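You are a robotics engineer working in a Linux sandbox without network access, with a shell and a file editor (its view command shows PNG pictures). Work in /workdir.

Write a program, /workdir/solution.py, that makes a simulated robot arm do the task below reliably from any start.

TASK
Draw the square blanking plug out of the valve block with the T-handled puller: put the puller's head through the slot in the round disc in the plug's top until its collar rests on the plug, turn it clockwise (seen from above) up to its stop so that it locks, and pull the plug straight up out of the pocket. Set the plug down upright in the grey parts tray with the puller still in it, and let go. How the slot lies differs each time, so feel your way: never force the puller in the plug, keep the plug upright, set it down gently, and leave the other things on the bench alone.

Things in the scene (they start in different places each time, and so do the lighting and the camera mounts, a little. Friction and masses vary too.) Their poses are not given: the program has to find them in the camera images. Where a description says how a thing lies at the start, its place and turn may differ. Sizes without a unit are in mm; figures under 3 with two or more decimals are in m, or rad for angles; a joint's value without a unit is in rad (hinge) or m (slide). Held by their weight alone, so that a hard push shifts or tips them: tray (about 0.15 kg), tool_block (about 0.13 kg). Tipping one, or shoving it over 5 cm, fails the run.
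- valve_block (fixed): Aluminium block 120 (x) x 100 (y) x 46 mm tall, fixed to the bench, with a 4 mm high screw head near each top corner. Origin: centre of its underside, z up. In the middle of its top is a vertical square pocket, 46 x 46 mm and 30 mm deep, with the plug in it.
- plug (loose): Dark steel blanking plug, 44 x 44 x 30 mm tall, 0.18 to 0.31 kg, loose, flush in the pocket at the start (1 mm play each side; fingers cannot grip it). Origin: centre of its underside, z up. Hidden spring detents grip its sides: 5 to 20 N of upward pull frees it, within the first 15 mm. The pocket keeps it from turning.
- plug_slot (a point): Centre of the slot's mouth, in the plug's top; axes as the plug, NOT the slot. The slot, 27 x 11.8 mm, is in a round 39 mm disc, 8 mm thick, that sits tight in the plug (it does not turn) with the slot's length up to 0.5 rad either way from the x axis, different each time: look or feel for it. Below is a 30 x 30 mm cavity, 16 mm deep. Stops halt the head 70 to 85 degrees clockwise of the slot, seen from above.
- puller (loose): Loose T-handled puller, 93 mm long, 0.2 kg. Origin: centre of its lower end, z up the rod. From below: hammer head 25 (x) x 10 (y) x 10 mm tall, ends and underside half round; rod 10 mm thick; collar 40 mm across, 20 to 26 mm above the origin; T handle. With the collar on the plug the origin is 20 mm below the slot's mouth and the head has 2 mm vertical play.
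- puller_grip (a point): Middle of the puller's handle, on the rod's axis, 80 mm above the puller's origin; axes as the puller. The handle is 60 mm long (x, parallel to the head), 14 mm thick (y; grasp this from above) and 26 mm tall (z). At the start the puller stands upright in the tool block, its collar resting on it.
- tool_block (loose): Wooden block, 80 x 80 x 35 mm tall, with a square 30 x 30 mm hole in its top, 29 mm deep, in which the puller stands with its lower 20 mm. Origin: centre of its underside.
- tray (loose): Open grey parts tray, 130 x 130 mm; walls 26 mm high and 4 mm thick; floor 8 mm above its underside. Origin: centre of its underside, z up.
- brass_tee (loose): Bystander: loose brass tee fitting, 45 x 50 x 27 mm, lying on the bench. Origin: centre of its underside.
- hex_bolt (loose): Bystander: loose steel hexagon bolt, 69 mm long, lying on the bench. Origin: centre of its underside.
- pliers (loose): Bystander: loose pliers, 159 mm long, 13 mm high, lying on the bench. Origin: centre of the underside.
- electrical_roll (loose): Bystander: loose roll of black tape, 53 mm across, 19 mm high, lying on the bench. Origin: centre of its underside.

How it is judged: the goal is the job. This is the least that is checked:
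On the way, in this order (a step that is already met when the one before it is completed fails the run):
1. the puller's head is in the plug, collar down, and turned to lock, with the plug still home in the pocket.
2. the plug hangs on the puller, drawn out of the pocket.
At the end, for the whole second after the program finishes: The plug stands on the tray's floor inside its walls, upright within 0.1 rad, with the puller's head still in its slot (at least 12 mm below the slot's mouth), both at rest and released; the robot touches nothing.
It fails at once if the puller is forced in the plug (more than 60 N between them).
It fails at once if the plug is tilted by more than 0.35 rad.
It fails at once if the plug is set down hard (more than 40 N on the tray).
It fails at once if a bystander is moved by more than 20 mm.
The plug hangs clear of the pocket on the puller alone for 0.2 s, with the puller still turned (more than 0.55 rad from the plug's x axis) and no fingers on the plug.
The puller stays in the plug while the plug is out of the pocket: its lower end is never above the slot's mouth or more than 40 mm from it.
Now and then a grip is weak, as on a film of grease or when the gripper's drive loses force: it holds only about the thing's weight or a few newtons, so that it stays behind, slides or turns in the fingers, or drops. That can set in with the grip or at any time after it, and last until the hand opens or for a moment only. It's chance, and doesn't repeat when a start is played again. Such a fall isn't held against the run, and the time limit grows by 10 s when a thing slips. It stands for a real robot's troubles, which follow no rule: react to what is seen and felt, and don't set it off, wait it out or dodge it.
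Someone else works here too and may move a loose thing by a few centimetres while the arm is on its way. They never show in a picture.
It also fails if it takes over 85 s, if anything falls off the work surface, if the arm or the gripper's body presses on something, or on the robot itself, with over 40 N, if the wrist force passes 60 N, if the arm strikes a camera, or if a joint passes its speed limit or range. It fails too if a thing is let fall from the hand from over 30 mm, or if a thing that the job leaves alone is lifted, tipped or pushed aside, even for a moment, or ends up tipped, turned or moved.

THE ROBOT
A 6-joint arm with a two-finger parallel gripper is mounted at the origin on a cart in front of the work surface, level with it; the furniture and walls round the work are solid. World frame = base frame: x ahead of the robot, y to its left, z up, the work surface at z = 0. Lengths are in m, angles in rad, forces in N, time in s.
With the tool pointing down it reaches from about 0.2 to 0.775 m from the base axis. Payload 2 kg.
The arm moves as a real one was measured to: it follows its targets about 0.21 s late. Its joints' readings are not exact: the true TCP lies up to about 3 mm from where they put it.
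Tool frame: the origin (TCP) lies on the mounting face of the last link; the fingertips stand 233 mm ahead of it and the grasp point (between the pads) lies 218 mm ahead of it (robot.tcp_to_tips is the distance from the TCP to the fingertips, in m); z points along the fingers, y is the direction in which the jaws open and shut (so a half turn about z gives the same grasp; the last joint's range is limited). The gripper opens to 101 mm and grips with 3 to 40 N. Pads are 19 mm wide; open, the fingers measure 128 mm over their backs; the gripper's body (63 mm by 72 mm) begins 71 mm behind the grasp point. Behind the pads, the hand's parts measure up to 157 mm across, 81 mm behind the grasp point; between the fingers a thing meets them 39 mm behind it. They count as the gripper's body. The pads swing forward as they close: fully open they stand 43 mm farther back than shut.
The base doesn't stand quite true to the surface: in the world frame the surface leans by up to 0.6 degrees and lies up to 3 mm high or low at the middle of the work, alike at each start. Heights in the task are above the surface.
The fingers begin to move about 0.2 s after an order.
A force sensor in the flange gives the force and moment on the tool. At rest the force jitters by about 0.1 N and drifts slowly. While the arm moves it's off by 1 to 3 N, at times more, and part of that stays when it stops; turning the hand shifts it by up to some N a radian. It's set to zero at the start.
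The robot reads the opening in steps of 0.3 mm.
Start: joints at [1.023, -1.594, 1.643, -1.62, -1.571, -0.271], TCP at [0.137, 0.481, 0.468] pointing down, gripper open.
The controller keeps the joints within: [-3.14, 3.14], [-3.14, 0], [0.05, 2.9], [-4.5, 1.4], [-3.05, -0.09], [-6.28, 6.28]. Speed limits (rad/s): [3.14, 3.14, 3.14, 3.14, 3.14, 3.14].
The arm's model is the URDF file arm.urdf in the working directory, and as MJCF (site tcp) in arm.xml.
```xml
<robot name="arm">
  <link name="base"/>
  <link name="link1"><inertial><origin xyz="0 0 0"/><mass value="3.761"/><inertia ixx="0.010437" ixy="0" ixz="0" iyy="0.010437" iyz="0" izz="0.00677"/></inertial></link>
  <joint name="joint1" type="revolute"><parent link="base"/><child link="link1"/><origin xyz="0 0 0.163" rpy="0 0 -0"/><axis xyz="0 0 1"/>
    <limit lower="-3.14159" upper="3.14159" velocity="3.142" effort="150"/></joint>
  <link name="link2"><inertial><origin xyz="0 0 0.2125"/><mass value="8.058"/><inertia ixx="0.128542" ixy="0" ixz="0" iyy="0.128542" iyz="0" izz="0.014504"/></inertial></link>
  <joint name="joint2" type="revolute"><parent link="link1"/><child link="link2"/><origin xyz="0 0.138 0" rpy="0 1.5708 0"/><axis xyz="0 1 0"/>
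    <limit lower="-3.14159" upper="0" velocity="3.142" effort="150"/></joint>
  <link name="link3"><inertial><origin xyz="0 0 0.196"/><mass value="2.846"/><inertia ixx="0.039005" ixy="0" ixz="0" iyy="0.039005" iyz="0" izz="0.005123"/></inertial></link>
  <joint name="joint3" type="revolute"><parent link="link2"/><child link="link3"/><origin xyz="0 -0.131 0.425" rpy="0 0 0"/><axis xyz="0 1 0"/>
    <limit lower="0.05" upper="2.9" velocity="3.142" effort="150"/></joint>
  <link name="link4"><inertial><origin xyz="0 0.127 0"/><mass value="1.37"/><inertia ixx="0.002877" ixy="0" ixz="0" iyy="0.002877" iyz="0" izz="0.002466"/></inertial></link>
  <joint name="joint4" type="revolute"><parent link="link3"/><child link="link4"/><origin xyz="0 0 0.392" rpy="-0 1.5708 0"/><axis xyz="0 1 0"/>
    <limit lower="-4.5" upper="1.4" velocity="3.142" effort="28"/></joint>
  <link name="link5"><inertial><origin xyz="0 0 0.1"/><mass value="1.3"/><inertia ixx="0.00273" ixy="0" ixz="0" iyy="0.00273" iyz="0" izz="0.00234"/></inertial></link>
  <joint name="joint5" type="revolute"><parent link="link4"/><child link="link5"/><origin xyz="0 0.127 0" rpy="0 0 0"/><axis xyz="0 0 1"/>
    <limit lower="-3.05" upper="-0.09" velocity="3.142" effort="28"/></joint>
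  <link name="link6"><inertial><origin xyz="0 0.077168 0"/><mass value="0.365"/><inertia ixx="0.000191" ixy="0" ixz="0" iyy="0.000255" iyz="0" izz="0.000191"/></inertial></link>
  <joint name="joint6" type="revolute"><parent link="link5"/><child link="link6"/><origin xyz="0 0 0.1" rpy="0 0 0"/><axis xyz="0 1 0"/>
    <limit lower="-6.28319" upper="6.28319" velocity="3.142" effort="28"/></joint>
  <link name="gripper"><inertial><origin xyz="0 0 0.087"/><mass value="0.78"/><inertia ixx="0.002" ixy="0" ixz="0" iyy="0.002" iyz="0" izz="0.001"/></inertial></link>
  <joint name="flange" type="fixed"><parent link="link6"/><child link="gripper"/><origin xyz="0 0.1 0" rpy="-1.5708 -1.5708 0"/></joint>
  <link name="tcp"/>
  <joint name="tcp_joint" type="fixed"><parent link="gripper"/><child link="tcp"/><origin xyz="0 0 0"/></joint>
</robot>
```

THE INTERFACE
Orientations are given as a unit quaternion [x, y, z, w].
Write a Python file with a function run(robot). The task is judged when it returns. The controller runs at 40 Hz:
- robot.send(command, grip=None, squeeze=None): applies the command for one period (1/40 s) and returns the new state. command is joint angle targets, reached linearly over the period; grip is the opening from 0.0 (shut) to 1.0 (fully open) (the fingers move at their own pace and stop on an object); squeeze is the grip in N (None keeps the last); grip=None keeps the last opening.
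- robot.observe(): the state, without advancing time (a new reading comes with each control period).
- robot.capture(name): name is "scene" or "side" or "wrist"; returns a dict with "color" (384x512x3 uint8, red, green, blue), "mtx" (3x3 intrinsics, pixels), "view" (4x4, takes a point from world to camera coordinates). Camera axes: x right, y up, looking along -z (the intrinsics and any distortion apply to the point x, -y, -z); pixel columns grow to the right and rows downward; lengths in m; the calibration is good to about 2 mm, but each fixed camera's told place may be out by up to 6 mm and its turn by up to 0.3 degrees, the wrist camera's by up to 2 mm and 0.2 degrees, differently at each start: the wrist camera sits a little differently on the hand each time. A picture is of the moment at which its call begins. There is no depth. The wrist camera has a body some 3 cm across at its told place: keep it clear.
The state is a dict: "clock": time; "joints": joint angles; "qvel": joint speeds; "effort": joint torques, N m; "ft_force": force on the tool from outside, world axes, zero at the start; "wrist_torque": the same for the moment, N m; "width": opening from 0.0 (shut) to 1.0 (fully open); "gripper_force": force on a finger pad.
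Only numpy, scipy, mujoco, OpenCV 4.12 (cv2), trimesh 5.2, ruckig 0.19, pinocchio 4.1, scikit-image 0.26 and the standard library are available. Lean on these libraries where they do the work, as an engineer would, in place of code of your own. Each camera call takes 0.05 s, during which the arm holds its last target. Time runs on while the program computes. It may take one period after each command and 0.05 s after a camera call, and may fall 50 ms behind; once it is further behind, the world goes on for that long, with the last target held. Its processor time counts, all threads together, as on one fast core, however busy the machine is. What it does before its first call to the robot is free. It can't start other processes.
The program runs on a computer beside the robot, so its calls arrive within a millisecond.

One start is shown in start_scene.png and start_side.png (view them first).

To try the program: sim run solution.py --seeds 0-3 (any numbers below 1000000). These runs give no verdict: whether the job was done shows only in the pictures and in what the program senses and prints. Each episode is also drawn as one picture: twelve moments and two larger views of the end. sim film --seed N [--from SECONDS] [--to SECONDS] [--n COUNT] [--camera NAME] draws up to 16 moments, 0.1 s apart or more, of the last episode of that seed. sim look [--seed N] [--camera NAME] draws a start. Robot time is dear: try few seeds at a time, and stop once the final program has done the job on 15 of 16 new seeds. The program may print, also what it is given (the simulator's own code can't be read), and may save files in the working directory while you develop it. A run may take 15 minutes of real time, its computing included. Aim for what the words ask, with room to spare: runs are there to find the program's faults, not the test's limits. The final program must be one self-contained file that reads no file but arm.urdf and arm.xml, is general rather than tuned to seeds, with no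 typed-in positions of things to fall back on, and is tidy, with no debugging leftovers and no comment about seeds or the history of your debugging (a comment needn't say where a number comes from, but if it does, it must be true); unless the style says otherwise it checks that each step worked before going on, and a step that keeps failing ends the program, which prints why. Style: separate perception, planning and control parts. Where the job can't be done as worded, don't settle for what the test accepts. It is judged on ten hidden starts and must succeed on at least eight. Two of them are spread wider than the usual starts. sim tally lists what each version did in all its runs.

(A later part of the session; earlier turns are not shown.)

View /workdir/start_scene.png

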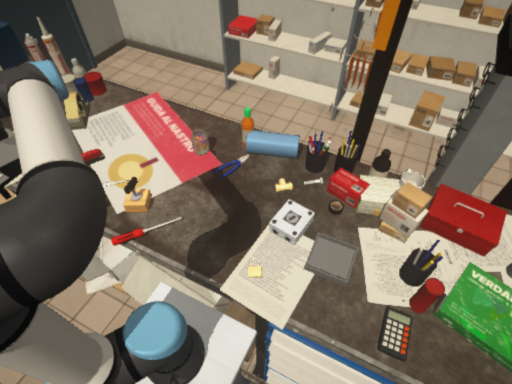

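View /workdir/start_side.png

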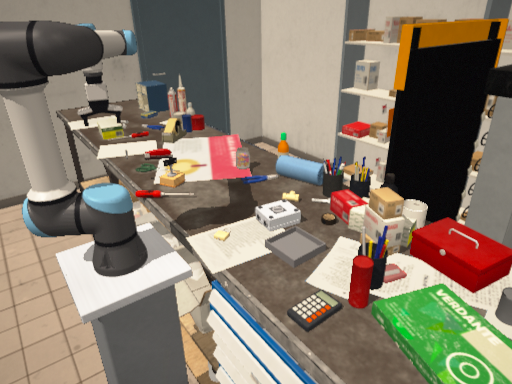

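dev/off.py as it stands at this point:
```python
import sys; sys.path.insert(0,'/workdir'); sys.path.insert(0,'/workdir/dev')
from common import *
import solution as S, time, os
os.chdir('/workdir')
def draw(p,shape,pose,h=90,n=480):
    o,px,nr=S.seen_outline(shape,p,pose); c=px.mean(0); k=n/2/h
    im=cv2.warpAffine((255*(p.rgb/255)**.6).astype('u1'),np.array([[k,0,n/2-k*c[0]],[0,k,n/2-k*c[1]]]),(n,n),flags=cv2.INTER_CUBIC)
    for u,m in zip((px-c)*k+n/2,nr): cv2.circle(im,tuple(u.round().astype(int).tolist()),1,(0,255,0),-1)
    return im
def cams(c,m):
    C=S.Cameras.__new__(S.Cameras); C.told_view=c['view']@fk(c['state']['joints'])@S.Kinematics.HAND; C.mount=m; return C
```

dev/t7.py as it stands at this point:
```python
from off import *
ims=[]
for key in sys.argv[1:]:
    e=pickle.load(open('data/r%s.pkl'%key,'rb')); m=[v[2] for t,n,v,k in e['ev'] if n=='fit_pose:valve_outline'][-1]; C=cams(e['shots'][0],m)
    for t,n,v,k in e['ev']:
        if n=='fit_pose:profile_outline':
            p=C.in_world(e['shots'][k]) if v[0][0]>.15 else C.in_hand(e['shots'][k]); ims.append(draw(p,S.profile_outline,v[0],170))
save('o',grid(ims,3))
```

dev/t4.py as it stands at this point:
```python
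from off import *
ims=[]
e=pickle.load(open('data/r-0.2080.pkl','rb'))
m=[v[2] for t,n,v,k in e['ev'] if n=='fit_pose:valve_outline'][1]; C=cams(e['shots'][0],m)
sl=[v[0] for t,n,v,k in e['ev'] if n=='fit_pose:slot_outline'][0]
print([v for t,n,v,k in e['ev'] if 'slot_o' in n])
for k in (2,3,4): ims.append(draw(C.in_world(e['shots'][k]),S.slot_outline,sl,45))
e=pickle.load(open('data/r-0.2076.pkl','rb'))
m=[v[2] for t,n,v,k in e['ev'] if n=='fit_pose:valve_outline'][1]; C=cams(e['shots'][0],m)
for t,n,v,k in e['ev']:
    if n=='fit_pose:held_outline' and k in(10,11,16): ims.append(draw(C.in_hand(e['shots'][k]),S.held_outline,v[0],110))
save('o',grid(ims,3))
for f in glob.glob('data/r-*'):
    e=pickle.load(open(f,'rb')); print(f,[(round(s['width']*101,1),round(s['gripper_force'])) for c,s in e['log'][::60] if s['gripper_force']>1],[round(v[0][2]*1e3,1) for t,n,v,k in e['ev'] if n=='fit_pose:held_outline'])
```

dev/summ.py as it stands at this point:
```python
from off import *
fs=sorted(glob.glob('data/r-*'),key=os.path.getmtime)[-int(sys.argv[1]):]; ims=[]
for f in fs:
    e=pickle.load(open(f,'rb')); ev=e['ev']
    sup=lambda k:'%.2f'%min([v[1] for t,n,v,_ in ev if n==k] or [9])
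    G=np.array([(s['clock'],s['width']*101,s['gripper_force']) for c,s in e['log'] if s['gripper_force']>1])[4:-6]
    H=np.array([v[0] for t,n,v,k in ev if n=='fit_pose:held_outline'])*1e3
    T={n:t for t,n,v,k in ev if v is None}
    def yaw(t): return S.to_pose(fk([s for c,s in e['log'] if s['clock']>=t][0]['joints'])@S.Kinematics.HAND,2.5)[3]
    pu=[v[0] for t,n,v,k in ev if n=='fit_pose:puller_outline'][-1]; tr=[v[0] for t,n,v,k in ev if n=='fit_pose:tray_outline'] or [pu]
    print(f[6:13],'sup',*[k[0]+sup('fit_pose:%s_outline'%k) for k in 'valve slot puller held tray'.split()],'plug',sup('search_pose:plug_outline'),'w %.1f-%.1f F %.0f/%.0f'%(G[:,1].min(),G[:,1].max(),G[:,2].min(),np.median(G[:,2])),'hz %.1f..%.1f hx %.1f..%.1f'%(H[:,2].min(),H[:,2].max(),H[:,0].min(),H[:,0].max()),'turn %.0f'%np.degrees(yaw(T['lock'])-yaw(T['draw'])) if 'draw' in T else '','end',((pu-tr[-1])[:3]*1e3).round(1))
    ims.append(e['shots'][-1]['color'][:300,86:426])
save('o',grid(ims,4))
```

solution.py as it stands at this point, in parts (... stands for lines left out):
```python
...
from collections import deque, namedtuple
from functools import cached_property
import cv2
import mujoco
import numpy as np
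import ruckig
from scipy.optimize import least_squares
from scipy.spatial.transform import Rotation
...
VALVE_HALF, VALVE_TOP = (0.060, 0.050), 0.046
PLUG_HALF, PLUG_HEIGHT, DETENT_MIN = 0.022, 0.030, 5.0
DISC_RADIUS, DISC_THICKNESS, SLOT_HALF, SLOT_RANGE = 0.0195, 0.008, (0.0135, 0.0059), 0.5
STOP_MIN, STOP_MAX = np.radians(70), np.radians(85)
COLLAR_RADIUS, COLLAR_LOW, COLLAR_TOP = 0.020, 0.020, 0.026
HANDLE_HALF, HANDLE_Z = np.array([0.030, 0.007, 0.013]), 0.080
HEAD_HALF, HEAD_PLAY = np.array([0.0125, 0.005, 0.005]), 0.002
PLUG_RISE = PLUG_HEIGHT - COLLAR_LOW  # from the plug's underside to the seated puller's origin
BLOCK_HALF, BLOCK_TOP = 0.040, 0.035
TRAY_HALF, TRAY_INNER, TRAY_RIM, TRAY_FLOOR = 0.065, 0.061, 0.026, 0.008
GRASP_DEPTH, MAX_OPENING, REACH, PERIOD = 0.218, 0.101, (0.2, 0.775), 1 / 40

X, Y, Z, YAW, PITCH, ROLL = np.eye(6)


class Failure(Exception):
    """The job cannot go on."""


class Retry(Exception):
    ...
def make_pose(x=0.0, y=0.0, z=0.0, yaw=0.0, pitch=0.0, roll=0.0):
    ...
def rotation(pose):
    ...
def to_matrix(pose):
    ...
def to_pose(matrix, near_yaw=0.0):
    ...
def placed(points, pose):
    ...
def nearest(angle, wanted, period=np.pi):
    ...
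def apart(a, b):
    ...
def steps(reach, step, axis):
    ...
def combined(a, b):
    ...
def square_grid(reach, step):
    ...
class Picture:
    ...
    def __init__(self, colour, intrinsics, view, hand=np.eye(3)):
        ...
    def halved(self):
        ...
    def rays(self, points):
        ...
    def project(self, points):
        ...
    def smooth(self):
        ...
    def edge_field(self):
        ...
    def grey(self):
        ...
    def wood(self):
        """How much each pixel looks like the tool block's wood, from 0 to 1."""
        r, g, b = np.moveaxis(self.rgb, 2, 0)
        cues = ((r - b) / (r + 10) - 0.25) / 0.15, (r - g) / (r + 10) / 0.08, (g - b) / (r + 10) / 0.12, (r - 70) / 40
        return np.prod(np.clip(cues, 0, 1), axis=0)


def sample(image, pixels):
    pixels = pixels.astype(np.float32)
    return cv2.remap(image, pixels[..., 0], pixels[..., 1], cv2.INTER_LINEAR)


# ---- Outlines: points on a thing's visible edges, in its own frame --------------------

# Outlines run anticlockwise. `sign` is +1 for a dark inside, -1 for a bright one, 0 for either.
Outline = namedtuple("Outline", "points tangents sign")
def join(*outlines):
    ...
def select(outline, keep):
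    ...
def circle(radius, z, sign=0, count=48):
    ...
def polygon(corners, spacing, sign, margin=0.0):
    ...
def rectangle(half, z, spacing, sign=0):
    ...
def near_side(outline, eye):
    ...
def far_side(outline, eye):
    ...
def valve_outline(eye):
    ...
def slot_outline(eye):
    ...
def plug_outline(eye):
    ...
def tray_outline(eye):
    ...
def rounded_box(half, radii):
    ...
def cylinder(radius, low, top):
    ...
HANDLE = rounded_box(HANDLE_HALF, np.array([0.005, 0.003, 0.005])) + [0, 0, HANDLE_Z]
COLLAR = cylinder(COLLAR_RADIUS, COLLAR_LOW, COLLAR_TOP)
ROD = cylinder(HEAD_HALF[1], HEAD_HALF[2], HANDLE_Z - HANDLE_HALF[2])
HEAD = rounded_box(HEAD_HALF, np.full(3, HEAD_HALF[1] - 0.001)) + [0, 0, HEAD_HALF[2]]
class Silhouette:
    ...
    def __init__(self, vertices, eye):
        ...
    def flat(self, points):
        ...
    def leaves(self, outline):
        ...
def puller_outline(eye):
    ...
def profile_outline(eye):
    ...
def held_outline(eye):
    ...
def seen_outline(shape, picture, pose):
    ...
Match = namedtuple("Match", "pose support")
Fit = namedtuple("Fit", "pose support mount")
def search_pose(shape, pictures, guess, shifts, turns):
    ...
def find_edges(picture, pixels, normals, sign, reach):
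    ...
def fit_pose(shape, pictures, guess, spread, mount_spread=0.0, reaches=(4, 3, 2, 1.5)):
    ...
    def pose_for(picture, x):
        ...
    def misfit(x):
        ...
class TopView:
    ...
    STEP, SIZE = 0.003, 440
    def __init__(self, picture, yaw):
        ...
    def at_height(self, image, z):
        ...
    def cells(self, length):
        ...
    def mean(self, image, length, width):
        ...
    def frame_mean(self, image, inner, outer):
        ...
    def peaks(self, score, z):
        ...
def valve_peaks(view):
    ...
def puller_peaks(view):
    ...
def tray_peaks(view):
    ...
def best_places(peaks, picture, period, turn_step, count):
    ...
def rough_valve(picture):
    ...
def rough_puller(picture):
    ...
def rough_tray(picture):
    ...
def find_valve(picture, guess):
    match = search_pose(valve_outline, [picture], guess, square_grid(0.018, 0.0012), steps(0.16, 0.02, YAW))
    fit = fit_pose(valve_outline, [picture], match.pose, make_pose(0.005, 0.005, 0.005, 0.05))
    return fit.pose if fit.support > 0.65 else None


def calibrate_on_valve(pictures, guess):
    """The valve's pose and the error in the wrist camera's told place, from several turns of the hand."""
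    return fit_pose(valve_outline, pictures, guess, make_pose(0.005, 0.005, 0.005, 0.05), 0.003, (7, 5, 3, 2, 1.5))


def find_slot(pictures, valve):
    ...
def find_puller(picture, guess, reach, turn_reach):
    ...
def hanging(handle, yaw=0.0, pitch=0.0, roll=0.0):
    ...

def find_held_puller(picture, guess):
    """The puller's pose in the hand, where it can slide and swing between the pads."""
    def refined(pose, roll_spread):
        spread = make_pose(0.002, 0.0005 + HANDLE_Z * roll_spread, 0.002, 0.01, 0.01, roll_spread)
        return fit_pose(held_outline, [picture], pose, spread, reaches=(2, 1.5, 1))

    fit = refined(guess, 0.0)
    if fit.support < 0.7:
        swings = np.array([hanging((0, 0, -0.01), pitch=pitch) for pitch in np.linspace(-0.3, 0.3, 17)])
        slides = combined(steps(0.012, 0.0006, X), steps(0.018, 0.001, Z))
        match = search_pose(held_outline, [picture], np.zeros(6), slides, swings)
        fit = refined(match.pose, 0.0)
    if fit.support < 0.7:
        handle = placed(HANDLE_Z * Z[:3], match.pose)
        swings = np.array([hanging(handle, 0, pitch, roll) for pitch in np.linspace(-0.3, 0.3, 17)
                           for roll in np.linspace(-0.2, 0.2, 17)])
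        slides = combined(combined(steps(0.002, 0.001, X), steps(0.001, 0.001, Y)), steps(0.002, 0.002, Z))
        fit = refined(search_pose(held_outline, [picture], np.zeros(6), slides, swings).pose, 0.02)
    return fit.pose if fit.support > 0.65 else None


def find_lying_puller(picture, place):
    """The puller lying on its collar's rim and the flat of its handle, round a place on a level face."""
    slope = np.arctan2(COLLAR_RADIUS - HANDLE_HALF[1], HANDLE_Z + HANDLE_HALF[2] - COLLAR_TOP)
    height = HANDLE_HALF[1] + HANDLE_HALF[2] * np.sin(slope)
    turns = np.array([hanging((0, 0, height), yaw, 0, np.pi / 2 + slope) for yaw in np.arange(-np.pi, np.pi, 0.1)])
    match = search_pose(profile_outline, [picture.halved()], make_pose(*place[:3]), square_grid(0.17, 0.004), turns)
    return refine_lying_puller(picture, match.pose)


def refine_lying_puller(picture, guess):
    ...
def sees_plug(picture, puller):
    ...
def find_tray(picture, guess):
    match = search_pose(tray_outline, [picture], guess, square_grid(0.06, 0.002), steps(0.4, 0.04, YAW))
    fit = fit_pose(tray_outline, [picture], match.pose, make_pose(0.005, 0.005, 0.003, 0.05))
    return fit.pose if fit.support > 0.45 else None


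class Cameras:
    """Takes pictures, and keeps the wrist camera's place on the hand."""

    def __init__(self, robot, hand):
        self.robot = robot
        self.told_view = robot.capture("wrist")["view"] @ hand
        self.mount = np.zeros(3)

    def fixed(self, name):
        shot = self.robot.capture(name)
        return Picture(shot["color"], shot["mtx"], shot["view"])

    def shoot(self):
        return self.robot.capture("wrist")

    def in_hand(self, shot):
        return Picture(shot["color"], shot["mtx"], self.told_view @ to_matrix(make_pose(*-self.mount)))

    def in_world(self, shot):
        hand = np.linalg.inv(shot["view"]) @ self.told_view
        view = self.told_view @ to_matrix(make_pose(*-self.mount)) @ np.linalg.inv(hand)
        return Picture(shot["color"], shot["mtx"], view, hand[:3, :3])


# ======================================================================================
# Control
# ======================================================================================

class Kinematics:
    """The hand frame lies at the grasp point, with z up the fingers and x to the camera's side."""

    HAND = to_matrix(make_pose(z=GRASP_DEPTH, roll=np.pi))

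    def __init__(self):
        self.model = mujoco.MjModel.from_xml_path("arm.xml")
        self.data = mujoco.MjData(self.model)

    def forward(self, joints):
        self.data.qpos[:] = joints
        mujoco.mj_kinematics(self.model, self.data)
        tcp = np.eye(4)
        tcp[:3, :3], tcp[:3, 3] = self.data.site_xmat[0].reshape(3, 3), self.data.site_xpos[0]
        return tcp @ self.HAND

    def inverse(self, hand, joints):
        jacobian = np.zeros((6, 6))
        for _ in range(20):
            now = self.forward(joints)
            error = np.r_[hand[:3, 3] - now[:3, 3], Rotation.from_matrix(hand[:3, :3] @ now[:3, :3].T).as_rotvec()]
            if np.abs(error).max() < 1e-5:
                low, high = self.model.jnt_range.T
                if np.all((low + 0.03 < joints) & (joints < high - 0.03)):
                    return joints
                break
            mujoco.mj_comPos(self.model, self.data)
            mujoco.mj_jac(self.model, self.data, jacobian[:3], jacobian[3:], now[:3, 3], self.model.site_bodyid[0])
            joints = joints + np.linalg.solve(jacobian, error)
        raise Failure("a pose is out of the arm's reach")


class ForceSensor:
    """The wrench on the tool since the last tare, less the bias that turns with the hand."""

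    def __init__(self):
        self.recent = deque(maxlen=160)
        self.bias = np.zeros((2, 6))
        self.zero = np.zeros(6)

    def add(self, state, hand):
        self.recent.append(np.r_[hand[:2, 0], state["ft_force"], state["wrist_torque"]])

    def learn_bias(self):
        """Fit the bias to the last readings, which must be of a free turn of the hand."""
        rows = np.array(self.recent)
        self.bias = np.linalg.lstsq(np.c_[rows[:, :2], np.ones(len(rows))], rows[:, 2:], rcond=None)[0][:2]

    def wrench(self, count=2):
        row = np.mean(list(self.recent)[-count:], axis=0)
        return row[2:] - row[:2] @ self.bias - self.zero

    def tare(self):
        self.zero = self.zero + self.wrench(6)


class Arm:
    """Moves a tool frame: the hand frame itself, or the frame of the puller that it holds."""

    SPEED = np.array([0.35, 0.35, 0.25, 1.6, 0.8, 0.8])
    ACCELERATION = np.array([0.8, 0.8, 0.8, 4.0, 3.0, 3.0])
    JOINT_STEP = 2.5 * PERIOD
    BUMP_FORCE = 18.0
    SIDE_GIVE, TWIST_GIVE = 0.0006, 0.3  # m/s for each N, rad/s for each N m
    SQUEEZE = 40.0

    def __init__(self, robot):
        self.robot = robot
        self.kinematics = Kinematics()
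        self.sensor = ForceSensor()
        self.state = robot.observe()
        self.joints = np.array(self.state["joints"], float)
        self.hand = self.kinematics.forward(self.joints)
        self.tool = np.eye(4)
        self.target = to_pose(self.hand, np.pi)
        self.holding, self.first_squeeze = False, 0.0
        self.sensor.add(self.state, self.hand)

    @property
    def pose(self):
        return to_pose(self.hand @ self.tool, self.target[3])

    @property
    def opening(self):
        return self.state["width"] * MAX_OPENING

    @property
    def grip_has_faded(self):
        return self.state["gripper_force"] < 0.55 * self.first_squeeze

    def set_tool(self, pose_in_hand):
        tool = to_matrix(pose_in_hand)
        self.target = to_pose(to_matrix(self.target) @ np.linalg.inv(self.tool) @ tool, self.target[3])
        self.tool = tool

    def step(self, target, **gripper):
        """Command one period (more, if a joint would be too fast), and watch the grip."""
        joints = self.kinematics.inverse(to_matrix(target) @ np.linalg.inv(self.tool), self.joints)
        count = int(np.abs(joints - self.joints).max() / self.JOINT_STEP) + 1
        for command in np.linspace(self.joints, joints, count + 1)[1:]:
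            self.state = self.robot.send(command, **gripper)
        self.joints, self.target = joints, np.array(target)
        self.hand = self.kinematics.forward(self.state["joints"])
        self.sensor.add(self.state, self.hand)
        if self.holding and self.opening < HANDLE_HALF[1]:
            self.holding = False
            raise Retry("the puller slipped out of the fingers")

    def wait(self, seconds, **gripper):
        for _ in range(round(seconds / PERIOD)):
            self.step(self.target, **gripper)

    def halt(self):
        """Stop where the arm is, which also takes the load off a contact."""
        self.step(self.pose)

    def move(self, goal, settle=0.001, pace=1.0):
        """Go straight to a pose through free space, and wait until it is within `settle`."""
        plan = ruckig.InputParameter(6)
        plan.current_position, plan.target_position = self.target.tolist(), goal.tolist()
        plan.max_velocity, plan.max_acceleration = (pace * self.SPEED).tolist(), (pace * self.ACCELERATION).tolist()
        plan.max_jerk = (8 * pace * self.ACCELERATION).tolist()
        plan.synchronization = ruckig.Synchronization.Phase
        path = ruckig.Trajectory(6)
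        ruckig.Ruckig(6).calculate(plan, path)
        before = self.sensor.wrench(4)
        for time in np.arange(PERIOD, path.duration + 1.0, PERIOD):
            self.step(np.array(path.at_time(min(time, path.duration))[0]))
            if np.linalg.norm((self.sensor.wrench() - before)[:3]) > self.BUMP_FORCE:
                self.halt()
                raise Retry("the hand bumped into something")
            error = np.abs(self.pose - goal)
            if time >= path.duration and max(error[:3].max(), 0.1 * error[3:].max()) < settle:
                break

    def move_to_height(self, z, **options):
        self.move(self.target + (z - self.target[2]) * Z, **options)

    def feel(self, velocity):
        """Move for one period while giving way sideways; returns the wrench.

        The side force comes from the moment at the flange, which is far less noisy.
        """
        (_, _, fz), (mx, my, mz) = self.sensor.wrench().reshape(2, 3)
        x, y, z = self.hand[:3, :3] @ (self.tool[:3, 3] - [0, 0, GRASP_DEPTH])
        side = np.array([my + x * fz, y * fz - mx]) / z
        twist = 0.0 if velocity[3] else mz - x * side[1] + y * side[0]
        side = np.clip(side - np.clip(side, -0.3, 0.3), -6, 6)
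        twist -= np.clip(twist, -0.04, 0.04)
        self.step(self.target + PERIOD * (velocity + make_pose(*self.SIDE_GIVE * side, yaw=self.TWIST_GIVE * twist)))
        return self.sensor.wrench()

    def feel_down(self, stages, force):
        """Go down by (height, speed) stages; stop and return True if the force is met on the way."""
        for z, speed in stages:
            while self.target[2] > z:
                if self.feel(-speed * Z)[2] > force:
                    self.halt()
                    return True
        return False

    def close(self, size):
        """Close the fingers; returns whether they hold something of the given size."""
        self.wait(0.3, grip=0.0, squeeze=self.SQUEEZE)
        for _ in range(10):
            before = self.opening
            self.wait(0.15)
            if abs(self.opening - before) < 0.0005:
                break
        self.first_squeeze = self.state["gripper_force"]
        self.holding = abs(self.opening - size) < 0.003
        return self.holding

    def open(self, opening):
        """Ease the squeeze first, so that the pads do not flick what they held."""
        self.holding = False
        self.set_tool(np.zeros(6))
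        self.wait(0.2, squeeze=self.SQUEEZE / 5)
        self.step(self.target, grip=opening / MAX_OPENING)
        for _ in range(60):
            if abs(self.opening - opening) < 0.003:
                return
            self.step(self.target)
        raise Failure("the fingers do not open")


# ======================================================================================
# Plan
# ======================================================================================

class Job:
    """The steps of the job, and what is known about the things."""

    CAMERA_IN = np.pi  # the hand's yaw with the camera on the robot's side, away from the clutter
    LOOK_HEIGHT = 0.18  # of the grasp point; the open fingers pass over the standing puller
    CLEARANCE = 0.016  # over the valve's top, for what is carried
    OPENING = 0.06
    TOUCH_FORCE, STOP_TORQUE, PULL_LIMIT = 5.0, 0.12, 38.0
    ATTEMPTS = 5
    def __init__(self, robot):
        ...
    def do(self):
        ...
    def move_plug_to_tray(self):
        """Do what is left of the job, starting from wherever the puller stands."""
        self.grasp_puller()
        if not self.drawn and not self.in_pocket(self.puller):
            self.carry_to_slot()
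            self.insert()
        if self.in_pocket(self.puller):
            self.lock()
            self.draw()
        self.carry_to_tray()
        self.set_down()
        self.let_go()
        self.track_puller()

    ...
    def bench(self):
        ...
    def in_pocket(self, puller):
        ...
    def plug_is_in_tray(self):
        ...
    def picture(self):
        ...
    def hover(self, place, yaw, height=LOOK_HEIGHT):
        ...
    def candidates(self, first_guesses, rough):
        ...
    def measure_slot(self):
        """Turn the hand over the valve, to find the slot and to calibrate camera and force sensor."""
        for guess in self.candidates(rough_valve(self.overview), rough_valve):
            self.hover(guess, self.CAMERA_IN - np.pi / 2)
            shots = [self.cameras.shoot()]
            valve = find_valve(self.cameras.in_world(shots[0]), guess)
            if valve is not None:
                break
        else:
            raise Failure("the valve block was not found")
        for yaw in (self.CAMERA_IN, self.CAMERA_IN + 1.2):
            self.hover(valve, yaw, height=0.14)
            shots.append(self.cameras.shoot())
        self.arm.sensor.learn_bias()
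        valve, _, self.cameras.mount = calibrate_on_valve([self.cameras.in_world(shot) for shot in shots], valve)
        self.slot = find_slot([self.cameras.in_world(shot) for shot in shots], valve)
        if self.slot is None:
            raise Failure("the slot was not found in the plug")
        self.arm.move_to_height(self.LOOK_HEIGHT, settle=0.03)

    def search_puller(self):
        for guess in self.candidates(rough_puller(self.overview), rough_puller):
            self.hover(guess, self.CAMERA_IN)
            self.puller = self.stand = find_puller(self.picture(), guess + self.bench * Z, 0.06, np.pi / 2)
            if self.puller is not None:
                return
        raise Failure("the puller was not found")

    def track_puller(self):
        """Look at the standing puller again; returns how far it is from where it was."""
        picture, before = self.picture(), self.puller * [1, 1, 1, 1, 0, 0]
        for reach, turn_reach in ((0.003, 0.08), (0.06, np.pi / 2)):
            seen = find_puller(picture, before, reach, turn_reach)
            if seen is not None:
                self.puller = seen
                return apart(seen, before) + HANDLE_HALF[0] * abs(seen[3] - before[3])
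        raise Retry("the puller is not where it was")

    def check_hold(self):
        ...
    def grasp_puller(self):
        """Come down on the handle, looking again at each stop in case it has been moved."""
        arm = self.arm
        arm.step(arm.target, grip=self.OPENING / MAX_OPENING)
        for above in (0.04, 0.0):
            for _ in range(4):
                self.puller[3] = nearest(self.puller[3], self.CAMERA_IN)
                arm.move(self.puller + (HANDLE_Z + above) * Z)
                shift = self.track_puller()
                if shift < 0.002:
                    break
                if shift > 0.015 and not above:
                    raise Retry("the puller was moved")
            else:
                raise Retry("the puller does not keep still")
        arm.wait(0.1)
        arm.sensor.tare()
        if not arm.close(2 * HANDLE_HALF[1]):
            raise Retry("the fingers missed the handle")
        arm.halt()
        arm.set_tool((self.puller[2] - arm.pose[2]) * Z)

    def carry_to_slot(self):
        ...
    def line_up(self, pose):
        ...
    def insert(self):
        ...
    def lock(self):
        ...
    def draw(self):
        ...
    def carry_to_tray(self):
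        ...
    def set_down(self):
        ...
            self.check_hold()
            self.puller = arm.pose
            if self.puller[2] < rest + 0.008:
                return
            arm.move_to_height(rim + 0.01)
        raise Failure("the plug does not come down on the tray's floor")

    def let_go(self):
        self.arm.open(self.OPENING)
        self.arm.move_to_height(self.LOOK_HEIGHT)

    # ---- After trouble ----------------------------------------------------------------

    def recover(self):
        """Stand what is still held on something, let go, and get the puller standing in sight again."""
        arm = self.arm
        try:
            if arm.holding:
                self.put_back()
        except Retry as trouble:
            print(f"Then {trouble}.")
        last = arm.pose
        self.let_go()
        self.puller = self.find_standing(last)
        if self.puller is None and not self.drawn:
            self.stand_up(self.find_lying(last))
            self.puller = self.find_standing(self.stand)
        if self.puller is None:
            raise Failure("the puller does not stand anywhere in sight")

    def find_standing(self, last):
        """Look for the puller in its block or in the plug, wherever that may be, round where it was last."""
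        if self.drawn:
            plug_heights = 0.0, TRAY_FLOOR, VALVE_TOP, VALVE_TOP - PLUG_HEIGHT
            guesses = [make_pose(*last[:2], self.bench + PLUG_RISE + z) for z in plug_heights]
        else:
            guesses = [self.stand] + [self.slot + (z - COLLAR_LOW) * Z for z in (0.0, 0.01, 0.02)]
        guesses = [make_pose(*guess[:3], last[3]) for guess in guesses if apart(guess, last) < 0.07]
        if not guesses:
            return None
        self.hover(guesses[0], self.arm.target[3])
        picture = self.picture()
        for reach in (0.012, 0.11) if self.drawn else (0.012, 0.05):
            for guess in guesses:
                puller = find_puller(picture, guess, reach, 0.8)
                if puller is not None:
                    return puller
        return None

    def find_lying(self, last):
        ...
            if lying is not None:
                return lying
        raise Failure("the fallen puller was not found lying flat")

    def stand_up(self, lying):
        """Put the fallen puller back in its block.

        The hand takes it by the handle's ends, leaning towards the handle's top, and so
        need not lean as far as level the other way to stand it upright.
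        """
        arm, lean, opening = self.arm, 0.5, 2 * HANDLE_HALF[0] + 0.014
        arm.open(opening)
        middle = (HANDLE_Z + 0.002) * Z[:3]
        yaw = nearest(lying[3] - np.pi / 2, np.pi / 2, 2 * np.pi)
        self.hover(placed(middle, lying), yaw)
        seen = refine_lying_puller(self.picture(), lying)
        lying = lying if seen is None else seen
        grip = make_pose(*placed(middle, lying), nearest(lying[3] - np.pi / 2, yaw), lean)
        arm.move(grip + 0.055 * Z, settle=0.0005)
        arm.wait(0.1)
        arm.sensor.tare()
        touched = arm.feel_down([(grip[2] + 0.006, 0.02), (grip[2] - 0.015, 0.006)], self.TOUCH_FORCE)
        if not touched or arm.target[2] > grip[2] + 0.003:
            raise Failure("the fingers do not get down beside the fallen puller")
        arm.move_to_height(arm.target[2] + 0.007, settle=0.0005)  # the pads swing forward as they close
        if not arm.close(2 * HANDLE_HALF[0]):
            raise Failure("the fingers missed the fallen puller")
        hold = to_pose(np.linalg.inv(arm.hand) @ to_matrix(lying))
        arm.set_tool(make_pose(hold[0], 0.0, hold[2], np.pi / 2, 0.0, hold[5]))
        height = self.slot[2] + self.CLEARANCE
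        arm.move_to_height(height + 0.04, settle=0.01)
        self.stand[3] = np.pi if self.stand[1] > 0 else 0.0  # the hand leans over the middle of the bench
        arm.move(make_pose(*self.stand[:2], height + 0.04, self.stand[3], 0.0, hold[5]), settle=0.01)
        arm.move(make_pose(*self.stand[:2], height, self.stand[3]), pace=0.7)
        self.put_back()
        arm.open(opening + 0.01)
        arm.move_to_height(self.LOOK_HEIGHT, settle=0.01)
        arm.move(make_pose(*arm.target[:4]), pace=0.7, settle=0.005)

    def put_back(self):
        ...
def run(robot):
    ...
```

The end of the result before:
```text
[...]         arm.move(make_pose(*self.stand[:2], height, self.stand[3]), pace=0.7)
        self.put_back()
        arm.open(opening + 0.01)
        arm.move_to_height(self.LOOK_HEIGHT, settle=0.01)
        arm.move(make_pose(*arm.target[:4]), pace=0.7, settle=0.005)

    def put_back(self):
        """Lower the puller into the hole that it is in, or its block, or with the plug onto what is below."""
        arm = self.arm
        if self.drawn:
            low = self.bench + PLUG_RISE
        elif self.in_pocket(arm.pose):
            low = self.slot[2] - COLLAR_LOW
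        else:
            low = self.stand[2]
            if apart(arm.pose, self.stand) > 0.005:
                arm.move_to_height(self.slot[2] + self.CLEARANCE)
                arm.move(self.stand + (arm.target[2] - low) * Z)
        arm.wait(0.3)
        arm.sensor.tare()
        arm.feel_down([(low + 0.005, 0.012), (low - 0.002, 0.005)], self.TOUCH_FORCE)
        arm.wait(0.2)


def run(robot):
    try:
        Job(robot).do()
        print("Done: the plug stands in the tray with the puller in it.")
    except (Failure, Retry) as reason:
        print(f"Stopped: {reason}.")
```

```bash
cd /workdir; python3 - <<'E'
s=open('solution.py').read()
def rep(a,b,n=1):
    global s
    assert s.count(a)==n,(a,s.count(a)); s=s.replace(a,b)
def between(a,b,new):
    global s
    i=s.index(a); j=s.index(b,i) if b else len(s); s=s[:i]+new+s[j:]
rep("X, Y, Z, YAW, PITCH, ROLL = np.eye(6)","X, Y, Z, YAW = np.eye(6)[:4]")
rep("square_grid(0.018, 0.0012), steps(0.16, 0.02, YAW))","square_grid(0.018, 0.0012), steps(0.24, 0.02, YAW))")
rep('''    return fit_pose(valve_outline, pictures, guess, make_pose(0.005, 0.005, 0.005, 0.05), 0.003, (7, 5, 3, 2, 1.5))
''','''    spread = make_pose(0.005, 0.005, 0.005, 0.05)
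    fit = fit_pose(valve_outline, pictures, guess, spread, mount_spread=0.003, reaches=(10, 7, 5, 3, 2, 1.5))
    return fit if fit.support > 0.65 else None
''')
between('    fit = refined(guess, 0.0)','def find_lying_puller','''    fits = [refined(guess, 0.0)]
    if fits[-1].support < 0.7:
        swings = np.array([hanging((0, 0, -0.01), pitch=pitch) for pitch in np.linspace(-0.3, 0.3, 17)])
        slides = combined(steps(0.012, 0.0006, X), steps(0.018, 0.001, Z))
        fits.append(refined(search_pose(held_outline, [picture], np.zeros(6), slides, swings).pose, 0.0))
    if fits[-1].support < 0.7:
        handle = placed(HANDLE_Z * Z[:3], fits[-1].pose)
        swings = np.array([hanging(handle, 0, pitch, roll) for pitch in np.linspace(-0.3, 0.3, 17)
                           for roll in np.linspace(-0.2, 0.2, 17)])
        slides = combined(combined(steps(0.002, 0.001, X), steps(0.001, 0.001, Y)), steps(0.002, 0.002, Z))
        fits.append(refined(search_pose(held_outline, [picture], np.zeros(6), slides, swings).pose, 0.02))
    best = max(fits, key=lambda fit: fit.support)
    return best.pose if best.support > 0.65 else None


''')
between('        for yaw in (self.CAMERA_IN, self.CAMERA_IN + 1.2):','    def search_puller','''        for attempt, turns in enumerate([(0.0, 1.2), (0.5, -0.8)]):
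            for turn in turns:
                self.hover(valve, self.CAMERA_IN + turn, height=0.14 + 0.03 * attempt)
                shots.append(self.cameras.shoot())
            if attempt == 0:
                self.arm.sensor.learn_bias()
            fit = calibrate_on_valve([self.cameras.in_world(shot) for shot in shots], valve)
            if fit is not None:
                self.cameras.mount = self.cameras.mount + fit.mount
                self.slot = find_slot([self.cameras.in_world(shot) for shot in shots], fit.pose)
            if self.slot is not None:
                self.arm.move_to_height(self.LOOK_HEIGHT, settle=0.03)
                return
        raise Failure("the slot was not found in the plug")

''')
rep('''        arm.step(arm.target, grip=self.OPENING / MAX_OPENING)
''','''        arm.step(arm.target, grip=self.OPENING / MAX_OPENING)
        yaw = nearest(self.puller[3], self.CAMERA_IN)
''')
rep("self.puller[3] = nearest(self.puller[3], self.CAMERA_IN)\n","self.puller[3] = nearest(self.puller[3], yaw)\n")
rep("return apart(seen, before) + HANDLE_HALF[0] * abs(seen[3] - before[3])","seen[3] = nearest(seen[3], before[3])\n                return apart(seen, before) + HANDLE_HALF[0] * abs(seen[3] - before[3])")
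rep('''                self.puller = seen
                seen[3] = nearest(seen[3], before[3])
''','''                seen[3] = nearest(seen[3], before[3])
                self.puller = seen
''')
rep("OPENING = 0.06\n","OPENING = 2 * HANDLE_HALF[0] + 0.014\n")
rep('''        arm, lean, opening = self.arm, 0.5, 2 * HANDLE_HALF[0] + 0.014
        arm.open(opening)
''','''        arm, lean = self.arm, 0.5
''')
rep("arm.open(opening + 0.01)","arm.open(self.OPENING + 0.01)")
rep("np.pi if self.stand[1] > 0 else 0.0  # the hand leans over the middle of the bench","np.pi if self.stand[1] > self.slot[1] else 0.0  # the hand leans to the valve's side")
rep('''        The hand takes it by the handle's ends, leaning towards the handle's top, and so
        need not lean as far as level the other way to stand it upright.''','''        The hand takes it by the handle's ends, leaning towards the handle's top. That way
        the hand still points downwards when it has turned the puller upright.''')
rep("for z in (0.0, 0.01, 0.02)]","for z in np.linspace(0, PLUG_HEIGHT, 4)]")
rep('''            raise Failure("the puller does not stand anywhere in sight")
''','''            raise Failure("the puller does not stand anywhere in sight")
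        if apart(self.puller, self.slot) < PLUG_HALF and not self.in_pocket(self.puller):
            self.drawn = True  # it stands in the plug, on top of the valve
''')
rep("for reach in (0.012, 0.11) if self.drawn else (0.012, 0.05):","for reach in (0.012, 0.11 if self.drawn else 0.05):")
rep('''        self.arm.open(self.OPENING)
        self.arm.move_to_height(self.LOOK_HEIGHT)
''','''        self.arm.open(self.OPENING)
        self.arm.move_to_height(self.LOOK_HEIGHT)
        self.arm.move(make_pose(*self.arm.target[:4]), pace=0.7)
''')
rep('''        arm.open(self.OPENING + 0.01)
        arm.move_to_height(self.LOOK_HEIGHT, settle=0.01)
        arm.move(make_pose(*arm.target[:4]), pace=0.7, settle=0.005)
''','''        self.let_go()
''')
rep('''    def let_go(self):
        self.arm.open(self.OPENING)
        self.arm.move_to_height(self.LOOK_HEIGHT)
''','''    def let_go(self):
        """Open, rise clear of the handle, and set the hand upright."""
        self.arm.open(self.OPENING)
        self.arm.move_to_height(self.LOOK_HEIGHT, settle=0.01)
''')
open('solution.py','w').write(s)
E
awk 'length>120{print FILENAME": "FNR}' solution.py
cat > dev/t8.py <<'E'
from off import *
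rng=np.random.default_rng(0)
for f in sorted(glob.glob('data/r-*')):
    e=pickle.load(open(f,'rb')); ref=[v for t,n,v,k in e['ev'] if n=='fit_pose:valve_outline'][1]; sl=[v[0] for t,n,v,k in e['ev'] if n=='fit_pose:slot_outline'][0]; out=[]
    for gain,noise in ((1,0),(.5,2),(1.5,2)):
        a=rng.uniform(0,6.3); C=cams(e['shots'][0],ref[2]+.004*np.array([np.cos(a),np.sin(a),0]))
        sh=[dict(c,color=np.clip(c['color']*float(gain)+rng.normal(0,noise,c['color'].shape),0,255)) for c in e['shots']]
        v=S.find_valve(C.in_world(sh[2]),ref[0]+S.make_pose(.008,-.008,.003,.15)); fit=S.calibrate_on_valve([C.in_world(c) for c in sh[2:5]],v); C.mount=C.mount+fit.mount
        s=S.find_slot([C.in_world(c) for c in sh[2:5]],fit.pose)
        miss=0
        for t,n,v,k in e['ev']:
            if v is None or v[1]<.75: continue
            if n=='fit_pose:puller_outline': r=S.find_puller(C.in_world(sh[k]),v[0],.003,.08); miss+=r is None
            if n=='fit_pose:held_outline': r=S.find_held_puller(C.in_hand(sh[k]),v[0]); miss+=10*(r is None or np.linalg.norm((r-v[0])[:3])>.002)
        c=sh[1]; p=S.Picture(c['color'],c['mtx'],c['view']); pu=[v[0] for t,n,v,k in e['ev'] if n=='fit_pose:puller_outline'][0]
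        out.append('%.2fmm %.3frad miss%d rough %.0f %.0f'%(S.apart(s,sl)*1e3,s[3]-sl[3],miss,S.apart(S.rough_valve(p)[0],sl)*1e3,S.apart(S.rough_puller(p)[0],pu)*1e3))
    print(f[6:13],out)
E
python3 dev/t8.py
```

```text
-0.1846 ['0.01mm 0.001rad miss0 rough 2 4', '0.00mm 0.001rad miss0 rough 2 6', '0.03mm 0.004rad miss0 rough 2 9']
-0.1847 ['0.00mm 0.000rad miss0 rough 7 3', '0.01mm -0.001rad miss0 rough 7 5', '0.03mm -0.005rad miss0 rough 7 23']
-0.1850 ['0.02mm 0.001rad miss0 rough 1 4', '0.01mm 0.002rad miss0 rough 1 1', '0.03mm 0.005rad miss0 rough 4 21']
-0.1902 ['0.01mm -0.000rad miss0 rough 7 7', '0.01mm -0.000rad miss0 rough 7 7', '0.05mm -0.001rad miss0 rough 7 5']
-0.1933 ['0.04mm -0.005rad miss0 rough 3 2', '0.03mm -0.004rad miss0 rough 3 1', '0.06mm -0.006rad miss0 rough 3 27']
-0.1963 ['0.01mm 0.000rad miss0 rough 4 1', '0.01mm 0.000rad miss0 rough 4 5', '0.02mm -0.000rad miss0 rough 4 120']
-0.1967 ['0.01mm 0.000rad miss0 rough 1 3', '0.01mm -0.001rad miss0 rough 1 1', '0.09mm 0.002rad miss0 rough 1 413']
-0.1998 ['0.02mm -0.000rad miss0 rough 4 1', '0.01mm 0.001rad miss0 rough 4 3', '0.03mm 0.002rad miss0 rough 4 189']
-0.2024 ['0.01mm 0.000rad miss0 rough 7 4', '0.01mm -0.000rad miss0 rough 7 4', '0.05mm 0.004rad miss0 rough 7 15']
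-0.2037 ['0.01mm -0.000rad miss0 rough 8 5', '0.01mm -0.000rad miss0 rough 8 6', '0.02mm 0.002rad miss0 rough 8 397']
-0.2076 ['0.00mm 0.001rad miss0 rough 5 6', '0.02mm 0.000rad miss0 rough 5 6', '0.04mm 0.004rad miss0 rough 5 15']
-0.2080 ['0.04mm 0.000rad miss0 rough 2 3', '0.03mm 0.001rad miss0 rough 2 1', '0.03mm -0.000rad miss0 rough 2 18']
```

```bash
cd /workdir; python3 - <<'E'
s=open('solution.py').read()
i=s.index('        cues = ((r - b)'); j=s.index('\n\n\ndef sample')
s=s[:i]+'''        clipped = np.clip((r - 235) / 15, 0, 1)  # overexposed wood turns pale yellow
        cues = (((r - b) / (r + 10) - 0.25 + 0.15 * clipped) / 0.15, (r - g) / (r + 10) / 0.08 + clipped,
                (g - b) / (r + 10) / 0.12, (r - 70) / 40)
        return np.prod(np.clip(cues, 0, 1), axis=0)'''+s[j:]
open('solution.py','w').write(s)
E
cat > dev/t9.py <<'E'
from off import *
for s in starts():
    c=s['scene']; mk=lambda g:S.Picture(np.clip(c['color']*g,0,255),c['mtx'],c['view']); p=mk(1.)
    m=S.best_places(S.puller_peaks,p,90,15,2); tr=S.rough_tray(p)[0]
    rank=lambda L,r:([i for i,x in enumerate(L) if S.apart(x,r)<.03]+[9])[0]
    c2=s['side']; q=S.Picture(c2['color'],c2['mtx'],c2['view'])
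    print('%.2f %.2f'%(m[0].support,m[1].support),m[0].pose[:2].round(2),[(rank(S.rough_puller(mk(g)),m[0].pose),rank(S.rough_tray(mk(g)),tr)) for g in (.6,1.25,1.5)],'side',rank(S.rough_puller(q),m[0].pose),rank(S.rough_tray(q),tr))
E
python3 dev/t9.py
```

```text
1.30 0.37 [ 0.48 -0.35] [(0, 0), (0, 0), (0, 0)] side 0 0
1.31 0.39 [0.41 0.28] [(0, 0), (0, 0), (0, 0)] side 0 0
1.60 0.43 [0.45 0.33] [(0, 0), (0, 0), (0, 0)] side 0 0
1.30 0.40 [ 0.51 -0.15] [(0, 0), (0, 0), (0, 0)] side 0 0
1.55 0.50 [0.55 0.38] [(0, 0), (0, 0), (0, 0)] side 0 0
1.57 0.40 [0.52 0.32] [(0, 0), (0, 0), (0, 0)] side 0 0
1.25 0.39 [0.41 0.32] [(0, 0), (0, 0), (0, 0)] side 0 0
1.38 0.46 [ 0.49 -0.17] [(0, 0), (0, 0), (0, 0)] side 0 0
1.15 0.60 [0.47 0.17] [(0, 0), (0, 0), (0, 0)] side 0 0
1.45 0.49 [0.47 0.3 ] [(0, 0), (0, 0), (0, 0)] side 0 0
1.18 0.36 [ 0.41 -0.2 ] [(0, 0), (0, 0), (0, 0)] side 0 0
1.51 0.43 [ 0.42 -0.23] [(0, 0), (0, 0), (0, 0)] side 0 0
1.59 0.50 [ 0.58 -0.2 ] [(0, 0), (0, 0), (0, 0)] side 0 0
1.50 0.42 [ 0.54 -0.12] [(0, 0), (0, 0), (0, 0)] side 0 0
1.34 0.40 [ 0.57 -0.19] [(0, 0), (0, 0), (0, 0)] side 0 0
1.35 0.42 [ 0.39 -0.23] [(0, 0), (0, 0), (0, 0)] side 0 0
1.38 0.41 [ 0.4 -0.2] [(0, 0), (0, 0), (0, 0)] side 0 0
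1.37 0.52 [ 0.47 -0.37] [(0, 0), (0, 0), (0, 0)] side 0 0
1.25 0.37 [ 0.44 -0.28] [(0, 0), (0, 0), (0, 0)] side 0 0
1.42 0.43 [ 0.43 -0.13] [(0, 0), (0, 0), (0, 0)] side 0 0
```

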